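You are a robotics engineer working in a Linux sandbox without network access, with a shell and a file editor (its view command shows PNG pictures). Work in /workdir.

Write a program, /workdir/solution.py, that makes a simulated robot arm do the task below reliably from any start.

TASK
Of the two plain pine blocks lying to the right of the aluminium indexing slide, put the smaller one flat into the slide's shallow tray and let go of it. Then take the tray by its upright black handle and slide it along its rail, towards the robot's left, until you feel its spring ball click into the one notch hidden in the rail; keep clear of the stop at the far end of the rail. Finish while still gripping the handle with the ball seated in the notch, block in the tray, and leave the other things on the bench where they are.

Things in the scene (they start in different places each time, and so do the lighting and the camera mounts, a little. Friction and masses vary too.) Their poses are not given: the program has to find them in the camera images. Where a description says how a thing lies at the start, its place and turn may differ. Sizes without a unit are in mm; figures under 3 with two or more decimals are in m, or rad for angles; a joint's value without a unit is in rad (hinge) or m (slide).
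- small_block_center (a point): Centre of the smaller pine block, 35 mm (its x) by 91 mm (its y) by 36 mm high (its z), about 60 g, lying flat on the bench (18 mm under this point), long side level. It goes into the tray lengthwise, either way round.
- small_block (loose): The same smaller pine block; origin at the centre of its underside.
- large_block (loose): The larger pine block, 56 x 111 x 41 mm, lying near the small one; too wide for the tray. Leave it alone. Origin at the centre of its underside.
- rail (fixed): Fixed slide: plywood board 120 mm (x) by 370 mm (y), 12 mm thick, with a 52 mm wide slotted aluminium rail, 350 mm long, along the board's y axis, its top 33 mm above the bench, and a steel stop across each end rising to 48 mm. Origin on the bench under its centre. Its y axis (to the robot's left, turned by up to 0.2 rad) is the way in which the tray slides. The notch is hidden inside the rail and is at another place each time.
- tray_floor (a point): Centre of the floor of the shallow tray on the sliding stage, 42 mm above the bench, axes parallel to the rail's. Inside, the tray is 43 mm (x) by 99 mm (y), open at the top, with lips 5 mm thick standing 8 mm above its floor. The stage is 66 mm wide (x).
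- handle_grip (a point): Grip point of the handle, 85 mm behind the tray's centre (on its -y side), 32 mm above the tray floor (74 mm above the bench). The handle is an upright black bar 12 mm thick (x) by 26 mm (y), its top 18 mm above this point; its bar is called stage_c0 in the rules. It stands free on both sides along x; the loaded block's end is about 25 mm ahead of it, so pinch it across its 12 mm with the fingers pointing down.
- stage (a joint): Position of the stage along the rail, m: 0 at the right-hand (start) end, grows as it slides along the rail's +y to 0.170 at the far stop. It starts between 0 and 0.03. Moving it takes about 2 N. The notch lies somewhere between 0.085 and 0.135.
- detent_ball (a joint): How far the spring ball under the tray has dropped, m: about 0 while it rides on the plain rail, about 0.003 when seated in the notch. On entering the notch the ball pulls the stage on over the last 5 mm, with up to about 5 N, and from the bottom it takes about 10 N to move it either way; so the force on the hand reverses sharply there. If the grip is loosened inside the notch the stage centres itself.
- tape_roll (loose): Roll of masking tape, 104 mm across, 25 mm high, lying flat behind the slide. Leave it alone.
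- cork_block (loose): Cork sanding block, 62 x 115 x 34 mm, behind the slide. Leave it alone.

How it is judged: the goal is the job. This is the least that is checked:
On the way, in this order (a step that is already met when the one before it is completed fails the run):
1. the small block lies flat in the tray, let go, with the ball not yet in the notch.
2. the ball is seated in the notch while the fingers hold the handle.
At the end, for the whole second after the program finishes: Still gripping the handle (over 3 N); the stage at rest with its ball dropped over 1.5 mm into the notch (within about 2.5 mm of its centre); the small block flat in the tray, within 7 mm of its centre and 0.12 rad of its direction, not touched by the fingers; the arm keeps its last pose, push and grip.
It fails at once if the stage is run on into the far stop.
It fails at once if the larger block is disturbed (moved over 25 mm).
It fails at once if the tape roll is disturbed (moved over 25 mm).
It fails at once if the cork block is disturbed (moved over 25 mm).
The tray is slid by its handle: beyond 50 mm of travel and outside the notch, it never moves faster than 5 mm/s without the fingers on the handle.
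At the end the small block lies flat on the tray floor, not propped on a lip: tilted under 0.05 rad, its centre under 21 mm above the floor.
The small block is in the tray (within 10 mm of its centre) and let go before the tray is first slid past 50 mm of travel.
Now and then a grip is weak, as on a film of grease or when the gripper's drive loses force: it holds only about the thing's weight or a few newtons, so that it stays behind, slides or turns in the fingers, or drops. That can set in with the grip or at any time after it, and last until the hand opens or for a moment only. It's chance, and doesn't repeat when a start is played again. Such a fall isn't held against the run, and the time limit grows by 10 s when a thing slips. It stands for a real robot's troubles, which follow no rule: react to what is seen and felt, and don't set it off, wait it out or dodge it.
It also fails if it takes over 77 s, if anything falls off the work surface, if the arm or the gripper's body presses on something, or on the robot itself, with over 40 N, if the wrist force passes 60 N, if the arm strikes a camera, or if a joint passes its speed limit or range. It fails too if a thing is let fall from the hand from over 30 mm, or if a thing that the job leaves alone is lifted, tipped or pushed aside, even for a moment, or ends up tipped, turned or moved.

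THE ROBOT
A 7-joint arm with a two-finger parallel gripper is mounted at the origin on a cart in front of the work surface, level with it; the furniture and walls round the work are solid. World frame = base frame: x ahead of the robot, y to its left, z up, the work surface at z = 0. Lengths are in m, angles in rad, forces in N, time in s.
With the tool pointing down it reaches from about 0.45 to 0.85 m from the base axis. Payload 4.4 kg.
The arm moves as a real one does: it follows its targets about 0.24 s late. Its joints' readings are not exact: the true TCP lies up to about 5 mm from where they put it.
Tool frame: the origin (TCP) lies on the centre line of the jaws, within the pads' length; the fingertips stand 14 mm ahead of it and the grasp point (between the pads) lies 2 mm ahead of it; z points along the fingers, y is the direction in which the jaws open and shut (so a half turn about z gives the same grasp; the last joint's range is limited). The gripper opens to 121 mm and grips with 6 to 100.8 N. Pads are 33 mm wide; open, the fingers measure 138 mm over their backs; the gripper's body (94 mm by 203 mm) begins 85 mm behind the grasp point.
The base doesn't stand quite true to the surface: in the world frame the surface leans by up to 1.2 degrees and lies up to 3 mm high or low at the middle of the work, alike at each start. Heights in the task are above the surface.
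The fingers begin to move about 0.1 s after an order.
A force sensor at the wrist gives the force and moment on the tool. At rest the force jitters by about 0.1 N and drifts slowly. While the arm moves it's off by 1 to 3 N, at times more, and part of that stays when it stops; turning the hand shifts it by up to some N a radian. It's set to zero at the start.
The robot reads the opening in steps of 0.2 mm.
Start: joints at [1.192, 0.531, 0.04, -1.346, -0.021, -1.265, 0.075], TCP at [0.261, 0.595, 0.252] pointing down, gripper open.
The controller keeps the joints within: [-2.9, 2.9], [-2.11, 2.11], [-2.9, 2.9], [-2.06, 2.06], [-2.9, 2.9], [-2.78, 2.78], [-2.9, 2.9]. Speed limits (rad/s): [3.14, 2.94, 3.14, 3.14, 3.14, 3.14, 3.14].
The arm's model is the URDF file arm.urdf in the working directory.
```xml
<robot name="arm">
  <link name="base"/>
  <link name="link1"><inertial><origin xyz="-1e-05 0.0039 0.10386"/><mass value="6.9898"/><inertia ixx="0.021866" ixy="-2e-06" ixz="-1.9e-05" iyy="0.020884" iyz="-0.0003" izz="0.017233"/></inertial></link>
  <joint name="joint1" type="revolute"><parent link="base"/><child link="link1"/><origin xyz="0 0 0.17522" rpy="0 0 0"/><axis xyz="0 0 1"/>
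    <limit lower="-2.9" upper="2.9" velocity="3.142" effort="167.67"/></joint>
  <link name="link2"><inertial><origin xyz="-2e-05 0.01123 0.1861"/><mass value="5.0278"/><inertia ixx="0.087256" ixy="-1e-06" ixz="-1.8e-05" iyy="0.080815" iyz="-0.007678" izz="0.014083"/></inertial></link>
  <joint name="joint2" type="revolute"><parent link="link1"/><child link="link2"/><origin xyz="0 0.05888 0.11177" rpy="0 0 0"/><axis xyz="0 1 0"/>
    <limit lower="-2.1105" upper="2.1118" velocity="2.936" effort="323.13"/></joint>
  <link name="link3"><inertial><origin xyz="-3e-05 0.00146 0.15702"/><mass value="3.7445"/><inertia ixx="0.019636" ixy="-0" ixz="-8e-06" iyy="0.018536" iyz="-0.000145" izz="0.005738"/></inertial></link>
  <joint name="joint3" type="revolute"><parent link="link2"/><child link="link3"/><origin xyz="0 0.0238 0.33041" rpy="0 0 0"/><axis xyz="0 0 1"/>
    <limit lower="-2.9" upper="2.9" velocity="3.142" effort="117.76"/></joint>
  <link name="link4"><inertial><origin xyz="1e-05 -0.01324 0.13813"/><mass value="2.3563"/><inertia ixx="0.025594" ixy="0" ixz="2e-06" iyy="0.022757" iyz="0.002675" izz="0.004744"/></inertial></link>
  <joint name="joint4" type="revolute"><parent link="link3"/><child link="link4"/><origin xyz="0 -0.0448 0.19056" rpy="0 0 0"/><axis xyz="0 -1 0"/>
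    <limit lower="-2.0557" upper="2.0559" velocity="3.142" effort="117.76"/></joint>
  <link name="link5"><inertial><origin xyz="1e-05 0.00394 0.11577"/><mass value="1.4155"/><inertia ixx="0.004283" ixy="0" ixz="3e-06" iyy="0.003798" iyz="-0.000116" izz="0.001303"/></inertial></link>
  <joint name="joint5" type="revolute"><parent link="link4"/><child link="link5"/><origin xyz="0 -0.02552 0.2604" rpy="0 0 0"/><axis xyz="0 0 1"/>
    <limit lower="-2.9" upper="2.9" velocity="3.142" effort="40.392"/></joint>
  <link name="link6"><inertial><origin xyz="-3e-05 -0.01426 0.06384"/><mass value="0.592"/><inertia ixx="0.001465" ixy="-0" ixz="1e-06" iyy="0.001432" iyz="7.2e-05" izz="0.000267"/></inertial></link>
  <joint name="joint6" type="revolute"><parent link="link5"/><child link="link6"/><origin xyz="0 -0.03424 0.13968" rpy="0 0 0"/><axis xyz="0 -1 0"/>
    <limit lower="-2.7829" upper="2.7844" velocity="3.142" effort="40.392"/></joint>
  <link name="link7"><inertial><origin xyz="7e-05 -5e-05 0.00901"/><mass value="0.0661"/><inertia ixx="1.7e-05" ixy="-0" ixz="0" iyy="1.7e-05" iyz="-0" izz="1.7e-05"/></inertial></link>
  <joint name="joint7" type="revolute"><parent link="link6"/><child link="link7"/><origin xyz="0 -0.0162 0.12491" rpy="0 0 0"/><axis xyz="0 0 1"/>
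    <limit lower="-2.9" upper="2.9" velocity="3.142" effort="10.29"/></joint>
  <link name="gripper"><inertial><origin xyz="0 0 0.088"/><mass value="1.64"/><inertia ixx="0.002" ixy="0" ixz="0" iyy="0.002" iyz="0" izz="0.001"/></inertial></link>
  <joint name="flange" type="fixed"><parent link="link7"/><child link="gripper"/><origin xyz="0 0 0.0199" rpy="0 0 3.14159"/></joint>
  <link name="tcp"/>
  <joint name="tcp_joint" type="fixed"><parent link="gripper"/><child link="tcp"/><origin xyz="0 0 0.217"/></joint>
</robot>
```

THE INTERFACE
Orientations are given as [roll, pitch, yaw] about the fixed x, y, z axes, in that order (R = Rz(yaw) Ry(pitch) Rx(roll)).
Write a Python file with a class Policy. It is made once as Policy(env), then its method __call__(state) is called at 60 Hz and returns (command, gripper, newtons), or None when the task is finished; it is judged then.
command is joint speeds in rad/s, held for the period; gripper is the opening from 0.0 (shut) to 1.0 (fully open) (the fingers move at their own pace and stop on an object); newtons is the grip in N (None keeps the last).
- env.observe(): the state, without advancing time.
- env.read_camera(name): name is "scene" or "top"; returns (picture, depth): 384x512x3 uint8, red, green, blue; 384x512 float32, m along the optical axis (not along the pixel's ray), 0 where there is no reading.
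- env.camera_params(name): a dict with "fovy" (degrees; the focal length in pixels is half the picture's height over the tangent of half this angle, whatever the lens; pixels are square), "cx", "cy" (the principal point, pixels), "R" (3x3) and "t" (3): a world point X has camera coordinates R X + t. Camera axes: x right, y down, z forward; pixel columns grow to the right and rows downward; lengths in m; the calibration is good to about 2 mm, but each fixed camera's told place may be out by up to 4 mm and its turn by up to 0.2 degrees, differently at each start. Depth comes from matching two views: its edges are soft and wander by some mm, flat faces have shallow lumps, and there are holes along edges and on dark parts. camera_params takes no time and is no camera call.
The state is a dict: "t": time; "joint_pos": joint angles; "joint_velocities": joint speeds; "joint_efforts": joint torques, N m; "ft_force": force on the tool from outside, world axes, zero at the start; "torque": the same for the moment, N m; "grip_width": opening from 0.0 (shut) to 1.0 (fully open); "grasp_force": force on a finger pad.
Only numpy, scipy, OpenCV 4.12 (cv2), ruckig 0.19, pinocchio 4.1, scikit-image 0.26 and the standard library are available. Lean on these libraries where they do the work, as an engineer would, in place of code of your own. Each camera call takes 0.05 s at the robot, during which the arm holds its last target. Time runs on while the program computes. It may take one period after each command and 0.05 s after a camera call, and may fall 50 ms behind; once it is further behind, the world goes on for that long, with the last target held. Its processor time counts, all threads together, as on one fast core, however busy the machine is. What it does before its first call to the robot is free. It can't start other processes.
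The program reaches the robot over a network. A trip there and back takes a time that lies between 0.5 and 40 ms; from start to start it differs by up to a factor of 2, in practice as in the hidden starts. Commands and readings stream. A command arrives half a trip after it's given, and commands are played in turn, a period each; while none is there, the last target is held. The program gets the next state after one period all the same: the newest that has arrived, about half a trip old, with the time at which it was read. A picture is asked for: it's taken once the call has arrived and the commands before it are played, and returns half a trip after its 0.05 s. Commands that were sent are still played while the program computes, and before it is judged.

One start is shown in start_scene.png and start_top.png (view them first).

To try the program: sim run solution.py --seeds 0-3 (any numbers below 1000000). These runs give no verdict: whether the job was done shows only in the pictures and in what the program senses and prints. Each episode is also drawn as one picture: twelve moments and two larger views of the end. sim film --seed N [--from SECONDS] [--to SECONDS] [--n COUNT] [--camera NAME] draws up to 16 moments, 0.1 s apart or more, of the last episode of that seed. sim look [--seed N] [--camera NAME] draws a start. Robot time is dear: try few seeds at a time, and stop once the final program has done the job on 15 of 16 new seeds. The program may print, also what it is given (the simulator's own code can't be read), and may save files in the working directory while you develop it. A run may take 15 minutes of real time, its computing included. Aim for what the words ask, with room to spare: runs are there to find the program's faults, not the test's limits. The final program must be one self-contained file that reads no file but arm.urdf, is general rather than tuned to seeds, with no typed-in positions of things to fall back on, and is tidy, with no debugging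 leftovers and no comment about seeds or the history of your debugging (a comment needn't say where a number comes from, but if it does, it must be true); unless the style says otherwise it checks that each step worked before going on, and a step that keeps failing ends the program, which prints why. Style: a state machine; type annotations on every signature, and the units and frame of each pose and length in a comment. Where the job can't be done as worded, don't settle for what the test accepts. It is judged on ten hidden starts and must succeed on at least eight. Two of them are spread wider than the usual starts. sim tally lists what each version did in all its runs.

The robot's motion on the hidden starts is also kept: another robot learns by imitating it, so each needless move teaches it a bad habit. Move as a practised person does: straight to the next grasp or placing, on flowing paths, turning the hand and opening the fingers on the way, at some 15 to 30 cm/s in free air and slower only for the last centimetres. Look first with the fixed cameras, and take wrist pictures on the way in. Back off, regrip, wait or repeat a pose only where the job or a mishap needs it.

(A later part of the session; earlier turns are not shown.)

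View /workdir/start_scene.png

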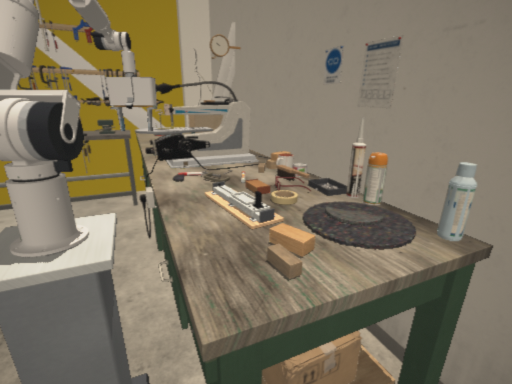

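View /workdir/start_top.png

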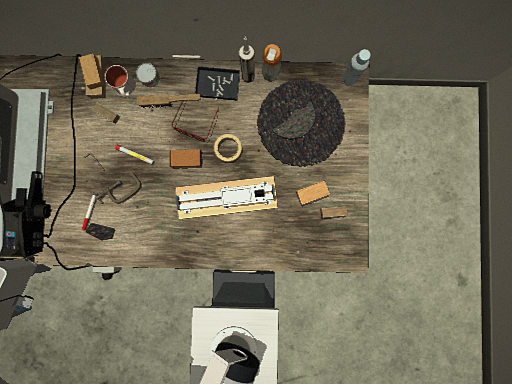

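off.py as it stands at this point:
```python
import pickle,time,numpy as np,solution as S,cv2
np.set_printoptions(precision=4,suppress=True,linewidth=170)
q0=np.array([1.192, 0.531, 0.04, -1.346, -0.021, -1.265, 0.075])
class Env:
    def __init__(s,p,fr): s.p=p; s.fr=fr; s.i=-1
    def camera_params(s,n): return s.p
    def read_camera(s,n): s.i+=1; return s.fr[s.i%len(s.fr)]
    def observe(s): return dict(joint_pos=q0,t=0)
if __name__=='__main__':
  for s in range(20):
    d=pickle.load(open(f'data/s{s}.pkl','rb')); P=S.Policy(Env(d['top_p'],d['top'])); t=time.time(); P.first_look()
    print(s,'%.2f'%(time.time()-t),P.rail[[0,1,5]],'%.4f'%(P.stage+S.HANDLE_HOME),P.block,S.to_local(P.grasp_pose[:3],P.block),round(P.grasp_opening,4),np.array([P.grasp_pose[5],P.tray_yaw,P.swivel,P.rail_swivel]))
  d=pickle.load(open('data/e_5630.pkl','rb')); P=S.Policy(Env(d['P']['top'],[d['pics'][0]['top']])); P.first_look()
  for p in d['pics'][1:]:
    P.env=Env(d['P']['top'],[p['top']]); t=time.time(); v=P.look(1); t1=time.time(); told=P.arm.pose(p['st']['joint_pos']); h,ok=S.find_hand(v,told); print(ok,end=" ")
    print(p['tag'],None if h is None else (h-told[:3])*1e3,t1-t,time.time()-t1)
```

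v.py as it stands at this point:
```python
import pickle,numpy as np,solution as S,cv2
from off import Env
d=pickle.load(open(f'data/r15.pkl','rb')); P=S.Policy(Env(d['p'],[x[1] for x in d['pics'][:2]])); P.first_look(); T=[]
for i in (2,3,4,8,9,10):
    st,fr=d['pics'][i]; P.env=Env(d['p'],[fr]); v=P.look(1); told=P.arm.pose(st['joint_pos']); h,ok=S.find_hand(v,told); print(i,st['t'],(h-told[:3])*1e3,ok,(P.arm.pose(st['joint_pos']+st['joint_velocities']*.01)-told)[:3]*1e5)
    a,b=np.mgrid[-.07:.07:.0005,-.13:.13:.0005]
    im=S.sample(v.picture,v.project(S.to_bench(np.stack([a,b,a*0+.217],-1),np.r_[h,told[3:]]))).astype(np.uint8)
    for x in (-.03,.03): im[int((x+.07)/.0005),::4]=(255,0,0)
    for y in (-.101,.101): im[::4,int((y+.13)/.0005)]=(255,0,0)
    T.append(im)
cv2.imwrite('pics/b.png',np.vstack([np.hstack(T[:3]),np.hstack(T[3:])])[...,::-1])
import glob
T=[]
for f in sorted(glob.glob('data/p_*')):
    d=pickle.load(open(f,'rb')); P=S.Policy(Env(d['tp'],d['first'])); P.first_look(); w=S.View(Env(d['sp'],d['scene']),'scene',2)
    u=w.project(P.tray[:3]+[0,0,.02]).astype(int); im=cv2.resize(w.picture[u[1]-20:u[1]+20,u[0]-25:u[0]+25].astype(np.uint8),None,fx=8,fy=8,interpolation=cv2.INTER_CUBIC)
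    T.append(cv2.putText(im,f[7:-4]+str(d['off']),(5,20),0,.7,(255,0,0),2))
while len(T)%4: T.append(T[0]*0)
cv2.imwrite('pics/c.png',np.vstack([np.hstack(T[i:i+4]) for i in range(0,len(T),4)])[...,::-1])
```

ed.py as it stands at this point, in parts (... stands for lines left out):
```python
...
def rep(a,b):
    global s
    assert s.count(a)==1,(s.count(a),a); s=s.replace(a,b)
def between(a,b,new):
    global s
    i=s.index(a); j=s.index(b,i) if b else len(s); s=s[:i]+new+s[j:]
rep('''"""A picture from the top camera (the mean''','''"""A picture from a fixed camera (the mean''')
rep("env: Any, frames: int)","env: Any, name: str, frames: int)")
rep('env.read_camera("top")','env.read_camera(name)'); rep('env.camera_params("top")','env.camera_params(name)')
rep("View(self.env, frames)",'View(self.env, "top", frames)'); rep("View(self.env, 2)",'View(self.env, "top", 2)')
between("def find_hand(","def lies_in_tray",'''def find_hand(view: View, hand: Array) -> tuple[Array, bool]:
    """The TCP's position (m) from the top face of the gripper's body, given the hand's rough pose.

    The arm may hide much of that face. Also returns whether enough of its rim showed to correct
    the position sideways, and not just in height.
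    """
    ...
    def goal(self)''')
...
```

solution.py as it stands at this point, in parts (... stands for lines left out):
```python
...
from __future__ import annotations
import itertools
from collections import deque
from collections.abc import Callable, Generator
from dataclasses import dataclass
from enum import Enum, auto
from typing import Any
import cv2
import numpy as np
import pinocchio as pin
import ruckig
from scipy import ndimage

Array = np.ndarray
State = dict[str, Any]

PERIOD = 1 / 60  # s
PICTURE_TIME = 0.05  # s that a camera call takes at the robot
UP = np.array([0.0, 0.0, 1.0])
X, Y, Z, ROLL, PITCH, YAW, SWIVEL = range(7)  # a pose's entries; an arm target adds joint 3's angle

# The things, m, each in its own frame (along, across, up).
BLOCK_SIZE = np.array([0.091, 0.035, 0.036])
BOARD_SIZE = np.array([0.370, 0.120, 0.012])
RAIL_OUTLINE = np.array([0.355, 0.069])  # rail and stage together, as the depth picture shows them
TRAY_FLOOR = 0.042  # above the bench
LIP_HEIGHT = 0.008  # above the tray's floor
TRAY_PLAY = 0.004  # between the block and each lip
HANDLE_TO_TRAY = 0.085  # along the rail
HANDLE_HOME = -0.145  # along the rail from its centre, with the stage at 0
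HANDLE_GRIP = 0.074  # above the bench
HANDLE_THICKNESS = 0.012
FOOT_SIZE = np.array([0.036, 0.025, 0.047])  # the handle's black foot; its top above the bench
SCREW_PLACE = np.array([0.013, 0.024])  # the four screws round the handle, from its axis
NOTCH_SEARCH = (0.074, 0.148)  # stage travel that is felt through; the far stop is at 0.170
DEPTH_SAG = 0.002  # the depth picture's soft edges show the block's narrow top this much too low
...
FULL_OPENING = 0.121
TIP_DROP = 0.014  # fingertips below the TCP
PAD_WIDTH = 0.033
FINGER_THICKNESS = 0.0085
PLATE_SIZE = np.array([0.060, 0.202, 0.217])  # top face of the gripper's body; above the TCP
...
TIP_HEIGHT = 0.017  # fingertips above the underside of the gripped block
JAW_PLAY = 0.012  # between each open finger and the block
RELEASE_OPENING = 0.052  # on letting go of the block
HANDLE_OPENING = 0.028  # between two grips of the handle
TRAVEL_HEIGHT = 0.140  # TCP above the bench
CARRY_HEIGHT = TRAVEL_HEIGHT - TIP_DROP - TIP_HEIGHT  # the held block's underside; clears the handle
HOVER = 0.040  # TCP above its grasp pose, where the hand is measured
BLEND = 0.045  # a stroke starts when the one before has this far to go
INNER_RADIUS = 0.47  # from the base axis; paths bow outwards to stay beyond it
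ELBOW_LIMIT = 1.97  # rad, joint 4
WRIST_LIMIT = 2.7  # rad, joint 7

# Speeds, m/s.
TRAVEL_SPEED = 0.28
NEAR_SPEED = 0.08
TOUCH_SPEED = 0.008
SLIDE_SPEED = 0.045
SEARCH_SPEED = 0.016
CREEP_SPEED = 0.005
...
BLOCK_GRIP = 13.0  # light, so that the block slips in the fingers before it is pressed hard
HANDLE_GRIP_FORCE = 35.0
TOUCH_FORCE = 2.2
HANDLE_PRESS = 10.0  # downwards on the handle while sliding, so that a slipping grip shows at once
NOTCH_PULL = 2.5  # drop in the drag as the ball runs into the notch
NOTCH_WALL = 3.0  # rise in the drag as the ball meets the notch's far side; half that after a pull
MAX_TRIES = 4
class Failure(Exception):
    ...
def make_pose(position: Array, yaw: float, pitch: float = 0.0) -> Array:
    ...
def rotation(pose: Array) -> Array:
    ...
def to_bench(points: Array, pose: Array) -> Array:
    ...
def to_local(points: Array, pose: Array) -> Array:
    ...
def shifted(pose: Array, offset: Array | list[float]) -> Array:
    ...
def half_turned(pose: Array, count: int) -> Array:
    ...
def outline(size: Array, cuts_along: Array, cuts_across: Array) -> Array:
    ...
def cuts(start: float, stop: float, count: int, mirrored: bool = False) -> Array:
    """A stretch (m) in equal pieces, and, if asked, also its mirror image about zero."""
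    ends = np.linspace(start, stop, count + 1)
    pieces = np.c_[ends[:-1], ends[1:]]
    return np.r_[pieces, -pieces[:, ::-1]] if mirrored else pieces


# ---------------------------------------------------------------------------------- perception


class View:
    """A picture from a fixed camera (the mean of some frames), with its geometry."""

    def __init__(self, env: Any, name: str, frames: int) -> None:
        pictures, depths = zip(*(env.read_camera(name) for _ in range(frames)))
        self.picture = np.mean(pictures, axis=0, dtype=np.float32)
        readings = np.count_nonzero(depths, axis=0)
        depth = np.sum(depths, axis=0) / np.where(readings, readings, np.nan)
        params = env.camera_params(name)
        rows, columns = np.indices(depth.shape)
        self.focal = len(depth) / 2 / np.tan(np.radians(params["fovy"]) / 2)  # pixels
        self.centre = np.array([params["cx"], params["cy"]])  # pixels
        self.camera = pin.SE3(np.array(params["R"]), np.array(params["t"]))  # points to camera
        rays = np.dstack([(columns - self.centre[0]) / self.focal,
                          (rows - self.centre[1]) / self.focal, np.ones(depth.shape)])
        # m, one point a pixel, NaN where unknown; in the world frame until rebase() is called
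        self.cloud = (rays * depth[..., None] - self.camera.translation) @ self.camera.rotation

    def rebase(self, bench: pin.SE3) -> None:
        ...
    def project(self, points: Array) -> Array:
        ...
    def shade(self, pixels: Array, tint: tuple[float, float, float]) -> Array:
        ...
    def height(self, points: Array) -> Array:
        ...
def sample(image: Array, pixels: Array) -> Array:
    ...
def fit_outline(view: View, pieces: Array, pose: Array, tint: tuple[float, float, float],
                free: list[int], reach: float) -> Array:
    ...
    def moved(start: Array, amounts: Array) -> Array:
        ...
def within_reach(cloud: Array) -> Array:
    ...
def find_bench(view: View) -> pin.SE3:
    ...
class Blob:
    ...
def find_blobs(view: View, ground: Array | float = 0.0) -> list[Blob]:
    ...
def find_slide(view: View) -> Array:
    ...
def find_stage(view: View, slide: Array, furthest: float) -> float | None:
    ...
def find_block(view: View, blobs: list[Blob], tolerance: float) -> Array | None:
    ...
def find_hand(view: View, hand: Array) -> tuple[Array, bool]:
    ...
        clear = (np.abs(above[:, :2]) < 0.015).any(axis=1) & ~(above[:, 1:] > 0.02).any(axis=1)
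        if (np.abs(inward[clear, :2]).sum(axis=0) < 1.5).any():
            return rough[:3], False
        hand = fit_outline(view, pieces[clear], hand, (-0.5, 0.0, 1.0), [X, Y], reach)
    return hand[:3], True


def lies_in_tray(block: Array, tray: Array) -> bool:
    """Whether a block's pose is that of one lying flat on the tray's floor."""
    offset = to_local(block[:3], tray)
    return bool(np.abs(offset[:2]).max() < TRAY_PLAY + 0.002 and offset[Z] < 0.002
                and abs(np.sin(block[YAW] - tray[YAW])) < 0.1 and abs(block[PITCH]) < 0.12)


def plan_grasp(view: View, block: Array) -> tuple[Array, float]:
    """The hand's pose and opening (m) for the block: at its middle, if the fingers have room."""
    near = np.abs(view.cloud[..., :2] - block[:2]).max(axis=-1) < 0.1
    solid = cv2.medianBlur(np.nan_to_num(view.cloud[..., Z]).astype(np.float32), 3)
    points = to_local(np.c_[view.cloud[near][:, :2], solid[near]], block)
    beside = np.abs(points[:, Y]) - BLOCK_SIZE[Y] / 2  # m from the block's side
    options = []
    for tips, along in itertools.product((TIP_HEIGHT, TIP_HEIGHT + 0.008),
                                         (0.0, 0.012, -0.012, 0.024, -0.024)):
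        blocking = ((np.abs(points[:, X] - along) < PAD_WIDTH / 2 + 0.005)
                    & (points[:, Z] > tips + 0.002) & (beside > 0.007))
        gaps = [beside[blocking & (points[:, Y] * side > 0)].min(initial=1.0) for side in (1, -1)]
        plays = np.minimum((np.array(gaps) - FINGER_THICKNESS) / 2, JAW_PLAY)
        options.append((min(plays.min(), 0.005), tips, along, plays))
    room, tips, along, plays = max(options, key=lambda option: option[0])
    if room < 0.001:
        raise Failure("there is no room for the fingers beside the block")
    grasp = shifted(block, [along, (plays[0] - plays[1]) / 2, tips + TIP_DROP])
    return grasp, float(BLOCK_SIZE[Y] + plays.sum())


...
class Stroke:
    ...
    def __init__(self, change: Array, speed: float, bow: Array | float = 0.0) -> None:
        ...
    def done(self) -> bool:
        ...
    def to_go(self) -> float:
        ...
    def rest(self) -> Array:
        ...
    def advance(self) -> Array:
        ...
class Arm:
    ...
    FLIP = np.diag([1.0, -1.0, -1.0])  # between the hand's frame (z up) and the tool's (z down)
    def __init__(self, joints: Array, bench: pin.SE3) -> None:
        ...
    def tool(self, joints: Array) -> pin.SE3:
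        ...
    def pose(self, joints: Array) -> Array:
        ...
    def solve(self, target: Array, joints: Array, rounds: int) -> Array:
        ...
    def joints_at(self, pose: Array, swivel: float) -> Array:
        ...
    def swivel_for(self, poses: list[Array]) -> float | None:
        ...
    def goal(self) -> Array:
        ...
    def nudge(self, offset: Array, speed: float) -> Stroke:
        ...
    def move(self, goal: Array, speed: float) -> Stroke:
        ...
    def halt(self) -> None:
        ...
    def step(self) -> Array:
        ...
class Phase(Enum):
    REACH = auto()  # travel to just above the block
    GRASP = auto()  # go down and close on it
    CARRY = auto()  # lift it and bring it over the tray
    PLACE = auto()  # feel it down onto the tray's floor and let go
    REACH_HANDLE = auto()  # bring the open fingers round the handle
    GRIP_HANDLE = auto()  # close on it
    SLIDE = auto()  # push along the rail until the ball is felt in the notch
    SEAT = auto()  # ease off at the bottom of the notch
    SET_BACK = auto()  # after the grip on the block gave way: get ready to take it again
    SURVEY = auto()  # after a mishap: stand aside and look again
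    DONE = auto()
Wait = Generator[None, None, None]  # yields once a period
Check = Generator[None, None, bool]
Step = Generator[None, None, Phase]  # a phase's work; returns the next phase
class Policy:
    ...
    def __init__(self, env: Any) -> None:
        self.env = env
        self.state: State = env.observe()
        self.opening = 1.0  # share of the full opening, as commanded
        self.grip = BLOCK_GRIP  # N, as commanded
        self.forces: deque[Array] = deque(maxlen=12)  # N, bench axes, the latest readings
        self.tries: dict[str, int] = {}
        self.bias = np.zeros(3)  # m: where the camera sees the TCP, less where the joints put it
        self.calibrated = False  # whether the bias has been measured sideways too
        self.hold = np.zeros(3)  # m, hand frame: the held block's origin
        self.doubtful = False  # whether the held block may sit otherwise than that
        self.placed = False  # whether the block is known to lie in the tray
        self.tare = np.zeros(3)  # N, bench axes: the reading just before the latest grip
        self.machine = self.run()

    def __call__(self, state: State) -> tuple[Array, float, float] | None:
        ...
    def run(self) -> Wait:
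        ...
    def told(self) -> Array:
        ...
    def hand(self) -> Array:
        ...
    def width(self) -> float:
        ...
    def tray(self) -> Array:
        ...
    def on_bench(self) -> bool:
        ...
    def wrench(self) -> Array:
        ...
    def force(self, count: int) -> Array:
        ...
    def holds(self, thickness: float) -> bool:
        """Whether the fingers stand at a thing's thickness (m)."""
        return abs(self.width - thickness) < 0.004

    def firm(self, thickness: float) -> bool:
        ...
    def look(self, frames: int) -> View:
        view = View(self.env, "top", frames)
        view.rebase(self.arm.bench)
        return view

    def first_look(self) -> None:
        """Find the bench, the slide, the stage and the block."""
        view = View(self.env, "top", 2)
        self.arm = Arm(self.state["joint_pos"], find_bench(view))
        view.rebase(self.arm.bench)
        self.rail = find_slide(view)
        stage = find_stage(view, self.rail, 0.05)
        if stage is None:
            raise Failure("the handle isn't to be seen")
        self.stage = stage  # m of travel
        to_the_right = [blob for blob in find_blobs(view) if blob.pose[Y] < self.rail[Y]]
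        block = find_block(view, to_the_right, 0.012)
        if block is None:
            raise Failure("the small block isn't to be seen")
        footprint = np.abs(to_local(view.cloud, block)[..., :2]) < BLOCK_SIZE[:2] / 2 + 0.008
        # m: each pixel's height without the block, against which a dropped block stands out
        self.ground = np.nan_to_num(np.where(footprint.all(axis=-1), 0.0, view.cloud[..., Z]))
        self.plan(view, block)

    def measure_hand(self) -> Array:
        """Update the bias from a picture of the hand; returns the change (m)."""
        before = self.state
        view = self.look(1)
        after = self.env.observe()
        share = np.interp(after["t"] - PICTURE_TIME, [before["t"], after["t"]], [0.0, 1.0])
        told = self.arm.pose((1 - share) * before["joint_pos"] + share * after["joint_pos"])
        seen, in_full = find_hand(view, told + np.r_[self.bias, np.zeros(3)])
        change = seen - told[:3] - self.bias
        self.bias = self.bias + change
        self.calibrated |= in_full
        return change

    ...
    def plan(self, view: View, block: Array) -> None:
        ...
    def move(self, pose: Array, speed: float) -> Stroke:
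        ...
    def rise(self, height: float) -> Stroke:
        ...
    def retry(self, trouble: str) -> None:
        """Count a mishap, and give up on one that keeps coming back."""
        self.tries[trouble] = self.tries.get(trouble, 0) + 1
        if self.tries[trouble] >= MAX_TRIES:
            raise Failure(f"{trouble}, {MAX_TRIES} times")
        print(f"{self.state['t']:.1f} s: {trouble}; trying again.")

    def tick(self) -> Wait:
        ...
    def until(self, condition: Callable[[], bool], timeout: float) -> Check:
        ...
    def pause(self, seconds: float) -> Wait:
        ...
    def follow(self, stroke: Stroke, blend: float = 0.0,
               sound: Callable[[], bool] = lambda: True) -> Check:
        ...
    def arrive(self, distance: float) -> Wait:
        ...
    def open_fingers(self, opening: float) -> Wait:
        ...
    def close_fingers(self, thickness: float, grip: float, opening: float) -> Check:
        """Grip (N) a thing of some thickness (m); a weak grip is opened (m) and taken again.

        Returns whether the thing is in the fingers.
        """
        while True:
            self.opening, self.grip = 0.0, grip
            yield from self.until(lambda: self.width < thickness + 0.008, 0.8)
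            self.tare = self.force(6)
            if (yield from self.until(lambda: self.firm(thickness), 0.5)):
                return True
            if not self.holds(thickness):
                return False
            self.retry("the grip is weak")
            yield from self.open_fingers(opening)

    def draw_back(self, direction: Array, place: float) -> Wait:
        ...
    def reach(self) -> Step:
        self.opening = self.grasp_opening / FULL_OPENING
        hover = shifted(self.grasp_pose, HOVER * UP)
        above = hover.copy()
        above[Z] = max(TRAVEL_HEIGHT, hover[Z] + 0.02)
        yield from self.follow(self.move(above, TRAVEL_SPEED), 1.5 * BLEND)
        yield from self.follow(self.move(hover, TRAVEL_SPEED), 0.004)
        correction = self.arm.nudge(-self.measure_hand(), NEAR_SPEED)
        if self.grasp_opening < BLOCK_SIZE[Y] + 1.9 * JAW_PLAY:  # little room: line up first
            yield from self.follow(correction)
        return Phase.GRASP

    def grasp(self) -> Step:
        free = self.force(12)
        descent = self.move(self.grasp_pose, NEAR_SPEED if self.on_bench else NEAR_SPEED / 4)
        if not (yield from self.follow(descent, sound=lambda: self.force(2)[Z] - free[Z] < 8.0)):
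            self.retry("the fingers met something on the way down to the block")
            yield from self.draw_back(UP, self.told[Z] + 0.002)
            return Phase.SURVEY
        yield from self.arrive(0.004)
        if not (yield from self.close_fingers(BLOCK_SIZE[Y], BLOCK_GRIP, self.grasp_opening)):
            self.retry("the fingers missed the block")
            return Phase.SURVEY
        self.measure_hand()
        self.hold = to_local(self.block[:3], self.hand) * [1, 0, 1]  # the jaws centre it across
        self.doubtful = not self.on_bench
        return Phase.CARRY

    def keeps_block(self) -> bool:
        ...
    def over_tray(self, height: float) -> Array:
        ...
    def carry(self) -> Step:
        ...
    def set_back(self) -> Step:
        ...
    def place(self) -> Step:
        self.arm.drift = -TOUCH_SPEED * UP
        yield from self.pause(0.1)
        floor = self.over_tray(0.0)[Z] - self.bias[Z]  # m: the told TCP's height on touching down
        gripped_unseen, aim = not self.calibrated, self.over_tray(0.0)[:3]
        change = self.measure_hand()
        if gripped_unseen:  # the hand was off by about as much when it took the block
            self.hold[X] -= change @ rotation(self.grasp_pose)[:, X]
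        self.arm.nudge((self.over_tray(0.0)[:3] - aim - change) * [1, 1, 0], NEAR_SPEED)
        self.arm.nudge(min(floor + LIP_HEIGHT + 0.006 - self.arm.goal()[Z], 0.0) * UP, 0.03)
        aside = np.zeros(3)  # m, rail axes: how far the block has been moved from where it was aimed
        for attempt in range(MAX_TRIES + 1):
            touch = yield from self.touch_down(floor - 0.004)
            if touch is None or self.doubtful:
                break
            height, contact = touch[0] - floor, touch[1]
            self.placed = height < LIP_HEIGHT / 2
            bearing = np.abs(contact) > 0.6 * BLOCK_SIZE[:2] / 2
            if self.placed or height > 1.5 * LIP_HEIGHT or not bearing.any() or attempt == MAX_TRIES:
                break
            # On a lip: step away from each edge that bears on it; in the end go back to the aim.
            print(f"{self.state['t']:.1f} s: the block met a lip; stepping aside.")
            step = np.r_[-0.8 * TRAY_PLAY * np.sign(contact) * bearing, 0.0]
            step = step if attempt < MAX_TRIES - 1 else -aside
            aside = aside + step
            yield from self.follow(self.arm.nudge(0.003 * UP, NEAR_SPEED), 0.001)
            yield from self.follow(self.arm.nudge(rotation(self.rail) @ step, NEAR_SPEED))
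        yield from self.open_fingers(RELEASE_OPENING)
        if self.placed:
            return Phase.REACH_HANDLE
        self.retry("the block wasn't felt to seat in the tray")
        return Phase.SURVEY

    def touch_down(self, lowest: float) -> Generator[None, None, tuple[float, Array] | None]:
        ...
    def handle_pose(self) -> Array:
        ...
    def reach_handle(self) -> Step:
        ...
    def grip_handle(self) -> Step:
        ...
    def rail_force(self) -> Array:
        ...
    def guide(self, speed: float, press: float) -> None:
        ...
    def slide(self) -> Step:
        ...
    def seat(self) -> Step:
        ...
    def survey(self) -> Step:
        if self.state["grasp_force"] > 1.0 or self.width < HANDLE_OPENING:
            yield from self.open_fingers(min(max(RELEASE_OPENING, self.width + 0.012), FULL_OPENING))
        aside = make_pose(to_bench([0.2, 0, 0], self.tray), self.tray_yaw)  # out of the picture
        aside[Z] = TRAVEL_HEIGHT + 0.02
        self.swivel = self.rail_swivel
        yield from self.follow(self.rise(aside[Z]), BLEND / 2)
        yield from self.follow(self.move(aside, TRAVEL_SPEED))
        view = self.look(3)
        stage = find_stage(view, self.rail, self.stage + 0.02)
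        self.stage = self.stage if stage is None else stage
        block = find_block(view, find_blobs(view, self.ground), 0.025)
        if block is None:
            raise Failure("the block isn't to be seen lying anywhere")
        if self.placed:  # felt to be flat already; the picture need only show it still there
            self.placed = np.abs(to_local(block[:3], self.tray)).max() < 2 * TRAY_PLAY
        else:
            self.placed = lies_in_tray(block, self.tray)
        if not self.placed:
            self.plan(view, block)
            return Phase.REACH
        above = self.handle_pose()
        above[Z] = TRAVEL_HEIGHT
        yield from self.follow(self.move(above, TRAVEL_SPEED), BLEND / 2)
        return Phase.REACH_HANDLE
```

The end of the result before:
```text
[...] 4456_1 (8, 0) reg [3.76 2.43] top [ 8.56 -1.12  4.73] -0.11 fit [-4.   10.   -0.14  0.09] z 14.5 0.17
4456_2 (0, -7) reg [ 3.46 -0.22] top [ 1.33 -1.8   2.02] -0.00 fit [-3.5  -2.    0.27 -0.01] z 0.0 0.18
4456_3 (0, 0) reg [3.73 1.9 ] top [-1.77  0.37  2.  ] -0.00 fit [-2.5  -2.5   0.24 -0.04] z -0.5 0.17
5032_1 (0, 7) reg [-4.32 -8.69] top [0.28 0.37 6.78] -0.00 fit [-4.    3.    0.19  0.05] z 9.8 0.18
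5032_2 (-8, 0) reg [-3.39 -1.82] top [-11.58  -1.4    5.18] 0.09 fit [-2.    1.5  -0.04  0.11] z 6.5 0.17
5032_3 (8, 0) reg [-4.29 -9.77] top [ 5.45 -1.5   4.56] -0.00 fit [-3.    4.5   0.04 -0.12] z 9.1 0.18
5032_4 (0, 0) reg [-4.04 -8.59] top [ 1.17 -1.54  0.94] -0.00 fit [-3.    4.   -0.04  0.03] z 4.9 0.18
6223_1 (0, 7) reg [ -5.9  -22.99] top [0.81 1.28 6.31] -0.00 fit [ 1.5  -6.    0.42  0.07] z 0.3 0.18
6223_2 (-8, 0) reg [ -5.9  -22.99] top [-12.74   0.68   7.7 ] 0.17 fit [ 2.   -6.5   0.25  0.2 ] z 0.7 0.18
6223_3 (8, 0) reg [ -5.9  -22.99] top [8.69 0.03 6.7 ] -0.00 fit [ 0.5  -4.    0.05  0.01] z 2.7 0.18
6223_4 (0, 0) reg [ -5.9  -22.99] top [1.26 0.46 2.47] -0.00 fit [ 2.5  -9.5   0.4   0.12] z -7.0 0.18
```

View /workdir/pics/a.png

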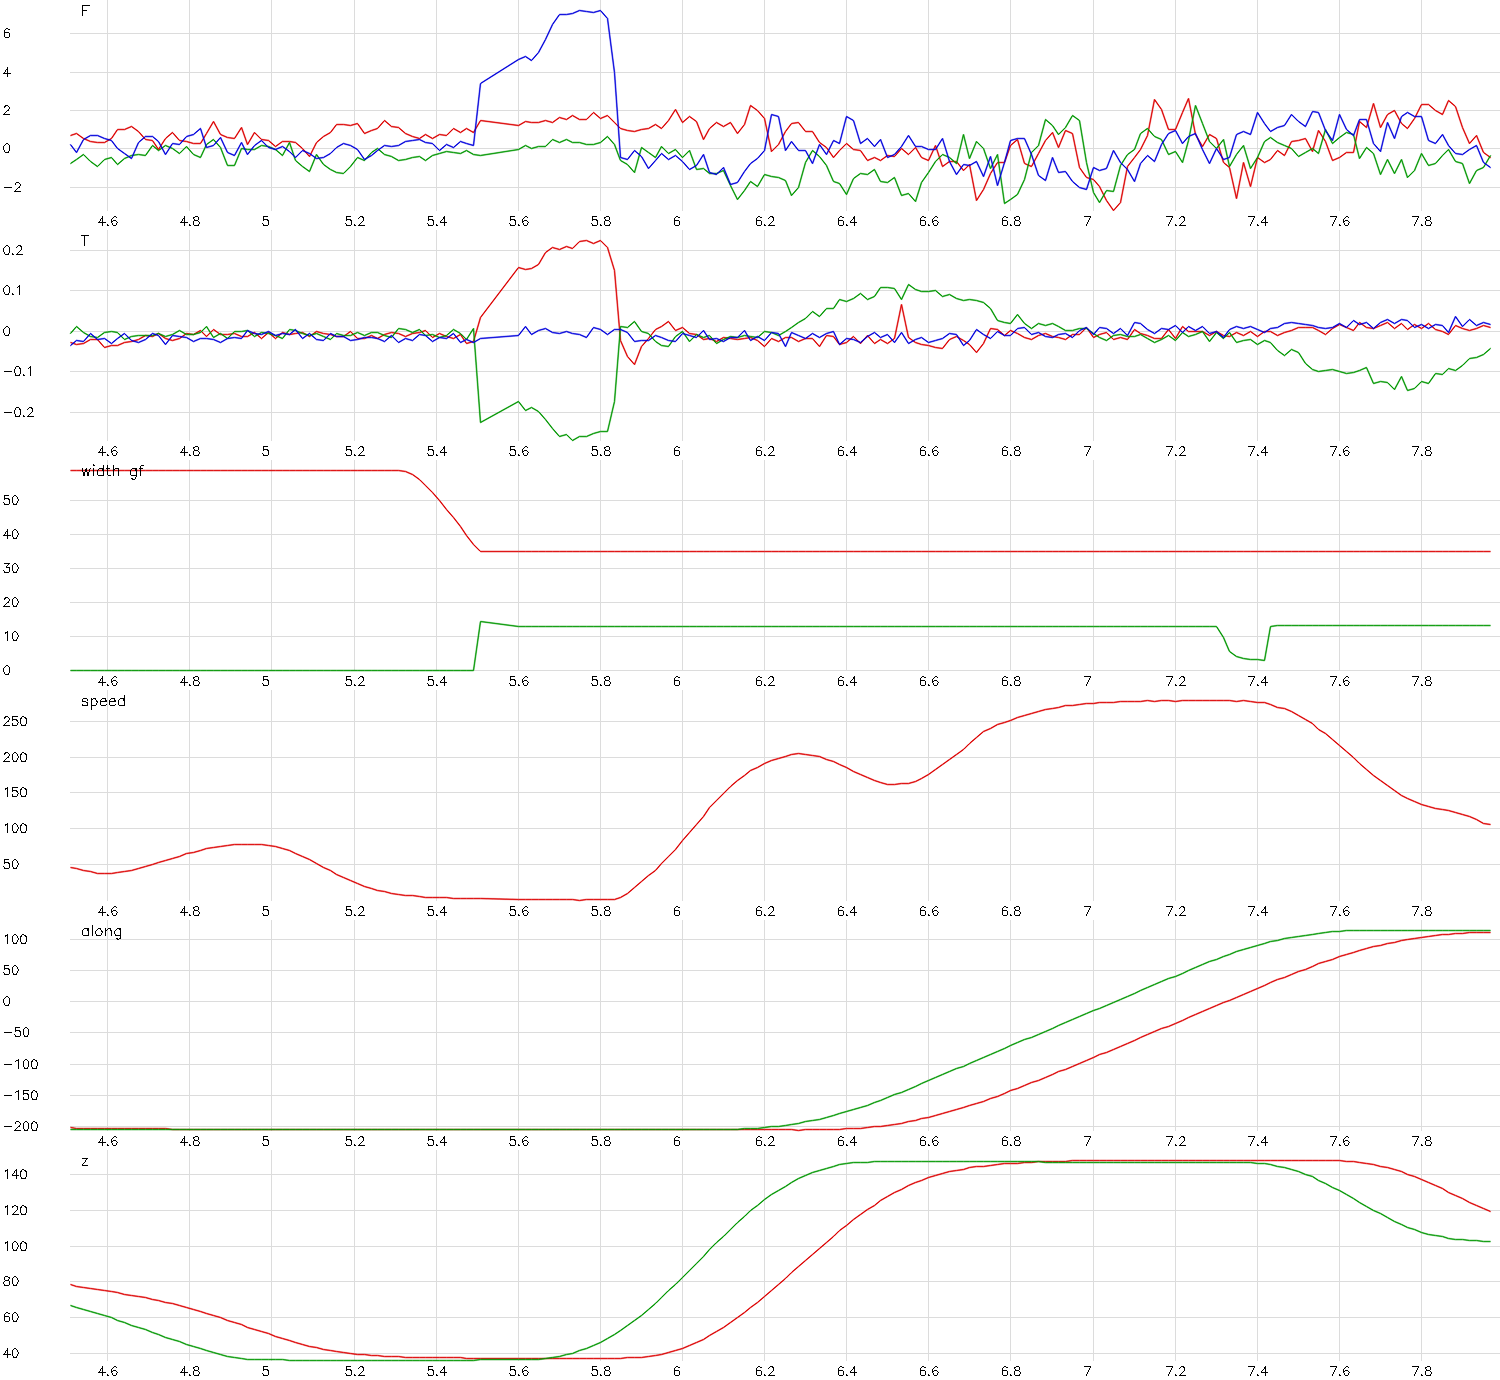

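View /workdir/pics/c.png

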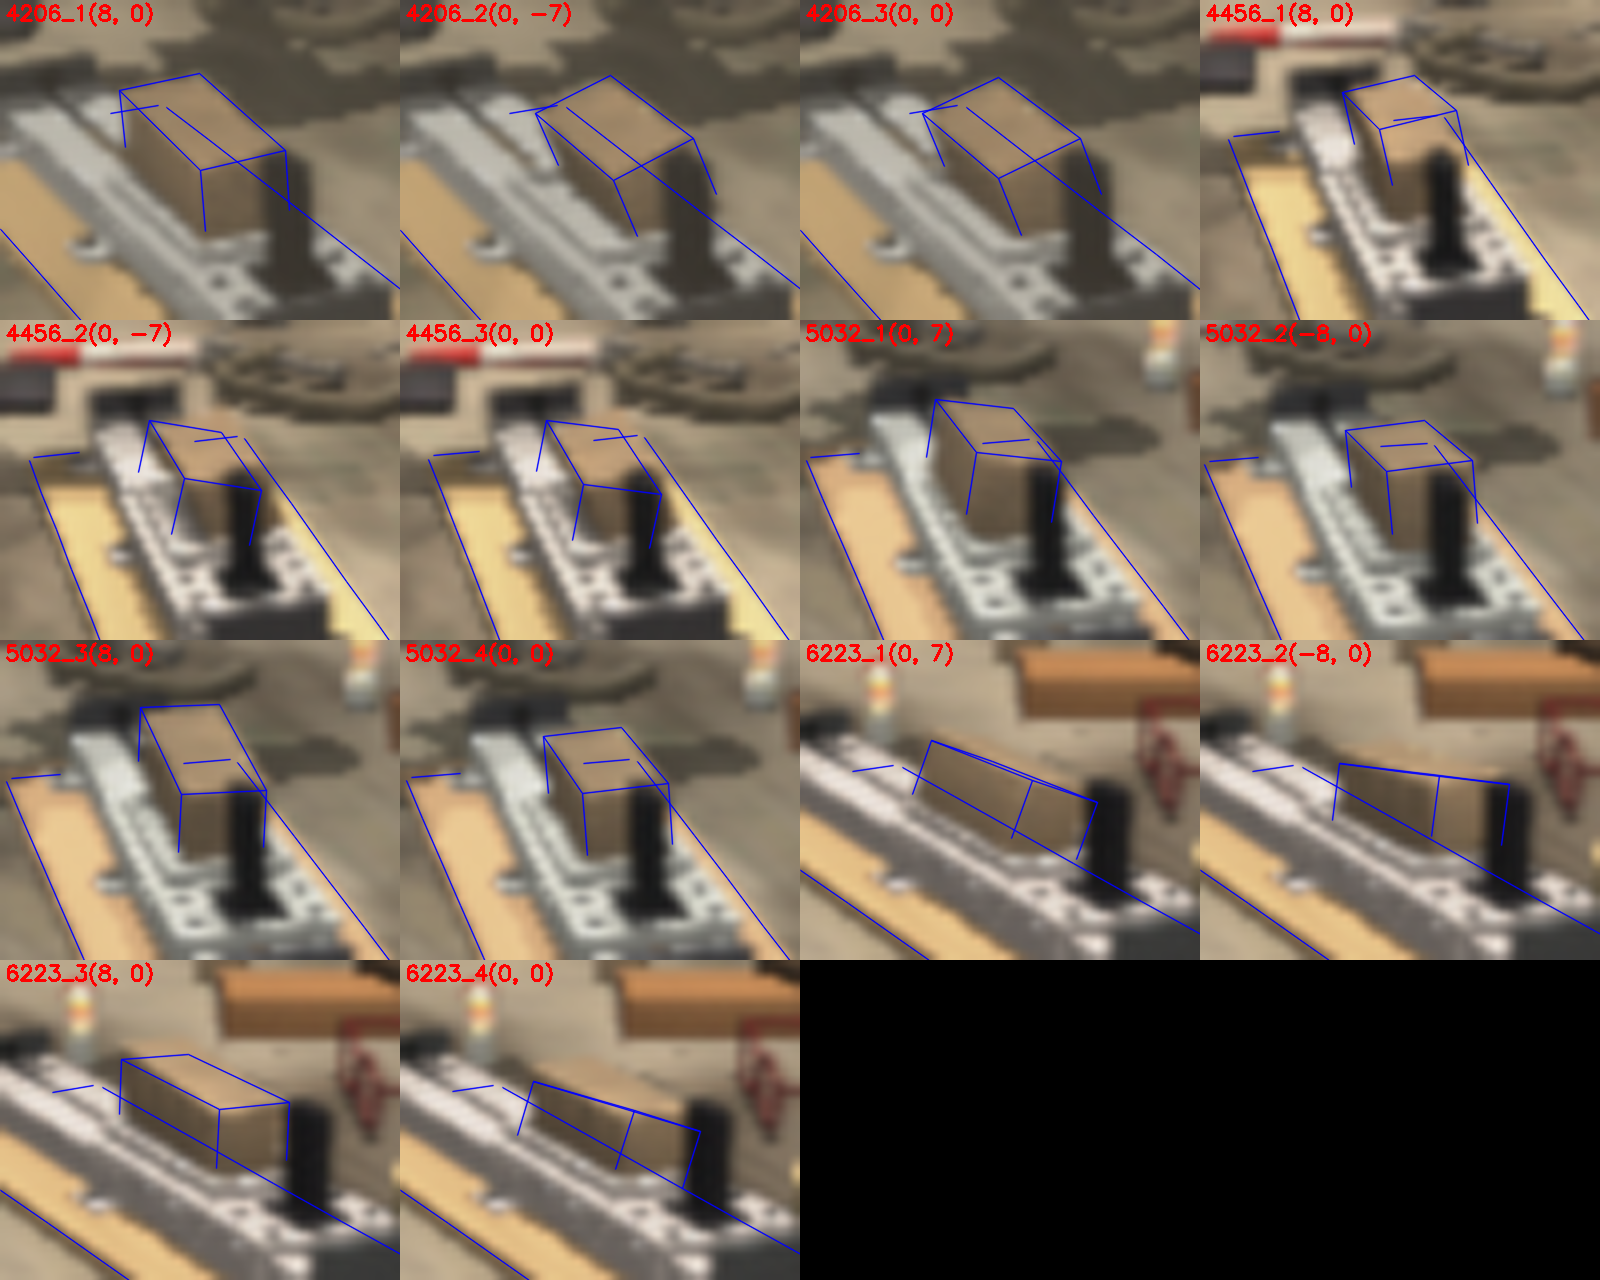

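```bash
cd /workdir; cat > v.py <<'E'
import pickle,numpy as np,solution as S,glob
from solution import *
from off import Env
np.set_printoptions(precision=1,suppress=True)
def strip(v,p,L=.03,W=.005):
    a,b=np.meshgrid(np.linspace(-L,L,17),np.linspace(-W,W,3)); return np.nanmean(v.height(to_bench(np.c_[a.ravel(),b.ravel(),a.ravel()*0],p)))
def ev(name,p,first,top,far):
    P=S.Policy(Env(p,first)); P.first_look(); v0=P.look(2); P.env=Env(p,top); v=P.look(3); t0=P.tray
    P.stage=find_stage(v,P.rail,far); b=find_block(v,find_blobs(v,P.ground),.025); tp=shifted(b,.036*UP)
    h=strip(v,tp); print(name,'abs %.1f'%((h-.078)*1e3),'rel %.1f'%((h-strip(v0,t0)-.036)*1e3),'relwide %.1f'%((h-strip(v0,t0,.04,.012)-.036)*1e3),'L.02 %.1f'%((strip(v,tp,.025,.003)-strip(v0,t0,.03,.008)-.036)*1e3),'top xy',to_local(tp[:3],P.tray)[:2]*1e3)
for f in sorted(glob.glob('data/p_*')):
    d=pickle.load(open(f,'rb')); ev(f[7:-4]+str(d['off']),d['tp'],d['first'],d['top'],.05)
for s in range(12):
    d=pickle.load(open(f'data/r{s}.pkl','rb')); fr=[x[1] for x in d['pics']]; ev(s,d['p'],fr[:2],fr[-3:],.17)
    if s in (7,9,10):
        ix=[i for i in range(2,len(fr)-3) if d['pics'][i][0] is d['pics'][i+2][0]]
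        for i in ix: ev(('  survey',s),d['p'],fr[:2],fr[i:i+3],.05)
for s in (13,14,15,16):
    d=pickle.load(open(f'data/r{s}.pkl','rb')); L=d['log']; print(s,[(round(a['grip_width']*121,1),round(b['grip_width']*121,1)) for a,b in zip(L,L[40:]) if a['ph']=='carry'][::25])
E
python3 v.py
```

```text
4206_1(8, 0) abs 2.7 rel 2.6 relwide 2.1 L.02 2.4 top xy [ 6.  -0.9]
4206_2(0, -7) abs 2.8 rel 2.8 relwide 2.3 L.02 2.4 top xy [-2.  -2.5]
4206_3(0, 0) abs 2.6 rel 2.5 relwide 2.0 L.02 2.3 top xy [-0.8  1.3]
4456_1(8, 0) abs 2.5 rel 2.5 relwide 1.5 L.02 2.4 top xy [ 4.5 -1.2]
4456_2(0, -7) abs 0.0 rel 0.1 relwide -1.0 L.02 0.1 top xy [ 1.3 -1.8]
4456_3(0, 0) abs -0.0 rel 0.0 relwide -1.0 L.02 -0.3 top xy [-1.8  0.4]
5032_1(0, 7) abs 4.8 rel 5.4 relwide 4.3 L.02 5.5 top xy [1.1 0.4]
5032_2(-8, 0) abs 3.0 rel 3.6 relwide 2.6 L.02 3.6 top xy [-7.6 -1.4]
5032_3(8, 0) abs 2.6 rel 3.1 relwide 2.1 L.02 3.4 top xy [ 6.3 -1.5]
5032_4(0, 0) abs -1.1 rel -0.5 relwide -1.5 L.02 -0.3 top xy [ 1.2 -1.5]
6223_1(0, 7) abs 4.3 rel 2.8 relwide 2.6 L.02 3.1 top xy [0.8 1.3]
6223_2(-8, 0) abs 5.2 rel 3.7 relwide 3.5 L.02 3.6 top xy [-6.5  0.7]
6223_3(8, 0) abs 4.7 rel 3.2 relwide 3.0 L.02 3.2 top xy [8.7 0. ]
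6223_4(0, 0) abs 0.5 rel -1.0 relwide -1.2 L.02 -0.7 top xy [1.3 0.5]
0 abs -1.9 rel -3.5 relwide -3.0 L.02 -2.8 top xy [-1.1 -0.5]
1 abs -3.0 rel -2.7 relwide -2.3 L.02 -2.8 top xy [-0.6 -1. ]
2 abs -3.1 rel -2.3 relwide -2.4 L.02 -2.3 top xy [ 1.1 -0.2]
3 abs -1.1 rel -0.8 relwide -1.1 L.02 -0.7 top xy [ 0.6 -0.5]
4 abs -0.8 rel 0.9 relwide -0.3 L.02 0.7 top xy [-1.2  0.8]
5 abs -0.4 rel -0.4 relwide -0.6 L.02 -0.5 top xy [-1.5 -3.5]
6 abs -1.5 rel -1.8 relwide -1.6 L.02 -1.5 top xy [-0.9  1.9]
7 abs -2.1 rel -2.1 relwide -3.0 L.02 -2.4 top xy [-0.1 -1.2]
('  survey', 7) abs 7.5 rel 7.5 relwide 6.7 L.02 6.9 top xy [ 4.3 -8.1]
('  survey', 7) abs -0.8 rel -0.8 relwide -1.6 L.02 -1.3 top xy [-0.3 -1.4]
8 abs -0.1 rel -1.4 relwide -1.2 L.02 -0.6 top xy [-0.5 -0.9]
9 abs 1.1 rel 2.7 relwide 2.6 L.02 2.7 top xy [-3.1  0.4]
('  survey', 9) abs 4.8 rel 6.4 relwide 6.3 L.02 6.6 top xy [-1.6 10.8]
('  survey', 9) abs -2.1 rel -0.5 relwide -0.6 L.02 0.1 top xy [-1.3  0.6]
10 abs 0.2 rel 0.5 relwide 0.1 L.02 0.8 top xy [-0.1 -1.4]
('  survey', 10) abs -1.2 rel -0.9 relwide -1.3 L.02 -1.0 top xy [-0.9 -1.5]
11 abs -3.0 rel -0.0 relwide -0.9 L.02 0.1 top xy [0.6 0.2]
13 [(34.9, 34.9), (34.9, 34.9), (34.9, 34.9), (34.9, 34.9), (34.9, 34.9), (34.9, 34.9), (34.9, 34.9), (34.9, 34.9), (34.9, 34.9), (34.9, 34.9), (34.9, 34.9)]
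14 [(34.9, 34.9), (34.9, 34.9), (34.9, 34.9), (34.9, 34.9), (34.9, 34.9), (34.9, 34.9), (34.9, 34.9), (38.6, 38.6), (38.6, 38.6)]
15 [(34.9, 34.9), (34.9, 34.9), (34.9, 34.9), (34.9, 34.9), (34.9, 34.9), (34.9, 34.9), (34.9, 34.9), (34.9, 34.9), (34.9, 34.9), (34.9, 34.9), (35.1, 35.1), (35.1, 35.1)]
16 [(34.9, 34.9), (34.9, 34.9), (34.9, 34.9), (34.9, 34.9), (34.9, 34.9), (34.9, 34.9), (35.1, 35.1), (35.1, 35.1), (38.7, 38.7), (38.7, 38.7)]
```

```bash
cd /workdir; cat > ed.py <<'E'
s=open('solution.py').read()
def rep(a,b):
    global s
    assert s.count(a)==1,(s.count(a),a); s=s.replace(a,b)
def between(a,b,new):
    global s
    i=s.index(a); j=s.index(b,i) if b else len(s); s=s[:i]+new+s[j:]
rep('''"""A picture from a fixed camera (the mean''','''"""A picture from the top camera (the mean''')
rep("env: Any, name: str, frames: int)","env: Any, frames: int)")
rep('env.read_camera(name)','env.read_camera("top")'); rep('env.camera_params(name)','env.camera_params("top")')
rep('View(self.env, "top", frames)',"View(self.env, frames)"); rep('View(self.env, "top", 2)',"View(self.env, 2)")
rep("PICTURE_TIME = 0.05  # s that a camera call takes at the robot","PICTURE_AGE = 0.065  # s from a picture to the newest state when the camera call returns")
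rep("- PICTURE_TIME","- PICTURE_AGE")
rep("ELBOW_LIMIT = 1.97","ELBOW_LIMIT = 2.0")
between("def lies_in_tray","def plan_grasp",'''def lies_in_tray(block: Array, tray: Array) -> bool:
    """Whether a block that was set down in line with the tray lies on its floor, not on a lip."""
    offset = to_local(to_bench(BLOCK_SIZE[Z] * UP, block), tray)  # m, of the block's top
    return bool(np.abs(offset[:2]).max() < TRAY_PLAY and offset[Z] < BLOCK_SIZE[Z] + 0.003)


''')
rep("return abs(self.width - thickness) < 0.004","return -0.004 < self.width - thickness < 0.008")
rep("self.width < thickness + 0.008, 0.8","self.width < thickness + 0.010, 0.8")
rep("max(TRAVEL_HEIGHT, hover[Z] + 0.02)","max(TRAVEL_HEIGHT, hover[Z] + 0.06)")
between("        if not (yield from self.close_fingers(BLOCK_SIZE[Y]","        self.measure_hand()\n        self.hold",'''        lean = 0.0  # rad by which a block that lay on a slant is cocked in the jaws
        for side in (1, -1, 0, None):
            if not (yield from self.close_fingers(BLOCK_SIZE[Y], BLOCK_GRIP, self.grasp_opening)):
                self.retry("the fingers missed the block")
                return Phase.SURVEY
            if self.width < BLOCK_SIZE[Y] + 0.002:
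                break
            if side is None:
                self.retry("the block sits cocked in the jaws")
                return Phase.SURVEY
            # The width tells how far it leans, but not which way: roll the hand to each in turn.
            lean = lean or min((self.width - BLOCK_SIZE[Y]) / (BLOCK_SIZE[Z] - TIP_HEIGHT), 0.3)
            yield from self.open_fingers(self.grasp_opening)
            self.grasp_pose[ROLL] = side * lean
            yield from self.follow(self.move(self.grasp_pose, NEAR_SPEED))
            yield from self.pause(0.2)
''')
rep('''        self.placed = False  # whether the block is known to lie in the tray
''','''        self.set_down = False  # whether the hand last let go of it in line with the tray
        self.placed = False  # whether it is known to lie flat in the tray
''')
rep('''        self.doubtful = not self.on_bench
''','''        self.doubtful, self.set_down = not self.on_bench, False
''')
rep('''        yield from self.open_fingers(RELEASE_OPENING)
        if self.placed:''','''        yield from self.open_fingers(RELEASE_OPENING)
        self.set_down = True
        if self.placed:''')
rep("self.placed = lies_in_tray(block, self.tray)","self.placed = self.set_down and lies_in_tray(block, self.tray)")
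rep("""        else:
            self.placed = self.set_down""","""        else:  # one that fell in may be propped on a side lip, which the picture can't tell
            self.placed = self.set_down""")
rep("{trouble}; trying again.","{trouble}; recovering.")
open('solution.py','w').write(s)
E
python3 ed.py
cat > kin.py <<'E'
import numpy as np,solution as S,pinocchio as pin,collections
from solution import *
q0=np.array([1.192, 0.531, 0.04, -1.346, -0.021, -1.265, 0.075]); rng=np.random.default_rng(0)
S.plan_grasp=lambda v,b:(shifted(b,[0,0,.031]),.059)
class E:
    def observe(s): return dict(joint_pos=q0,t=0)
bad=0; mx=np.zeros(7); vm=0; sw=collections.Counter()
for i in range(250):
    P=Policy(E()); P.arm=Arm(q0,pin.SE3(pin.rpy.rpyToMatrix(-.008,.0115,0),np.array([0,0,.01]))); P.bias=rng.uniform(-.007,.007,3)
    P.rail=make_pose([rng.uniform(.38,.68),rng.uniform(-.1,.2),0],np.pi/2+rng.uniform(-.2,.2)); P.stage=rng.uniform(0,.03)
    b=make_pose([rng.uniform(.31,.68),rng.uniform(-.45,min(-.17,P.rail[1]-.22)),0],rng.uniform(0,np.pi)); ph='plan'
    def run(st,bl=0):
        global mx,vm
        while st.to_go>bl: v=P.arm.step(); vm=max(vm,abs(v).max()); mx=np.maximum(mx,abs(P.arm.joints))
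    try:
        P.plan(None,b); ph='reach'; sw[round(P.rail_swivel,2)]+=1
        h=shifted(P.grasp_pose,HOVER*UP); a=h.copy(); a[2]=.14
        run(P.move(a,.28),1.5*BLEND); run(P.move(h,.28),.004); run(P.move(P.grasp_pose,.08)); ph='carry'; P.hold=np.array([0,0,-.031])
        run(P.rise(.14),1.2*BLEND); P.swivel=P.rail_swivel; run(P.move(P.over_tray(CARRY_HEIGHT-TRAY_FLOOR),.28),BLEND); run(P.move(P.over_tray(-.005),.28)); ph='handle'
        run(P.move(P.handle_pose(),.15)); run(P.arm.nudge(rotation(P.rail)[:,0]*(.148-P.stage),.2)); ph='aside'; P.stage=.135
        run(P.rise(.16),.02); a=make_pose(to_bench([.2,0,0],P.tray),P.tray_yaw); a[2]=.16; run(P.move(a,.28))
    except Failure as f:
        bad+=1; r=min(np.hypot(*to_bench([-.145+t,0,0],P.rail)[:2]) for t in np.linspace(P.stage,.148,9)); print(ph,f,P.rail[:2].round(3),'r %.3f rb %.3f'%(r,np.hypot(*b[:2])))
print(bad,mx,vm,sorted(sw.items()))
E
OMP_NUM_THREADS=1 python3 kin.py
```

```text
plan the block or the slide is out of reach [0.39  0.119] r 0.375 rb 0.628
plan the block or the slide is out of reach [0.501 0.048] r 0.503 rb 0.374
plan the block or the slide is out of reach [0.394 0.151] r 0.378 rb 0.784
plan the block or the slide is out of reach [0.52  0.124] r 0.518 rb 0.392
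plan the block or the slide is out of reach [0.389 0.185] r 0.375 rb 0.595
plan the block or the slide is out of reach [0.387 0.088] r 0.364 rb 0.603
6 [1.4700155  1.21416275 1.35       2.01784919 1.30192572 1.4119577
 2.68541454] 2.1994 [(-1.35, 3), (-1.2, 4), (-1.05, 9), (-0.9, 8), (-0.75, 7), (-0.6, 8), (-0.45, 16), (-0.3, 11), (-0.15, 11), (0.0, 167)]
```

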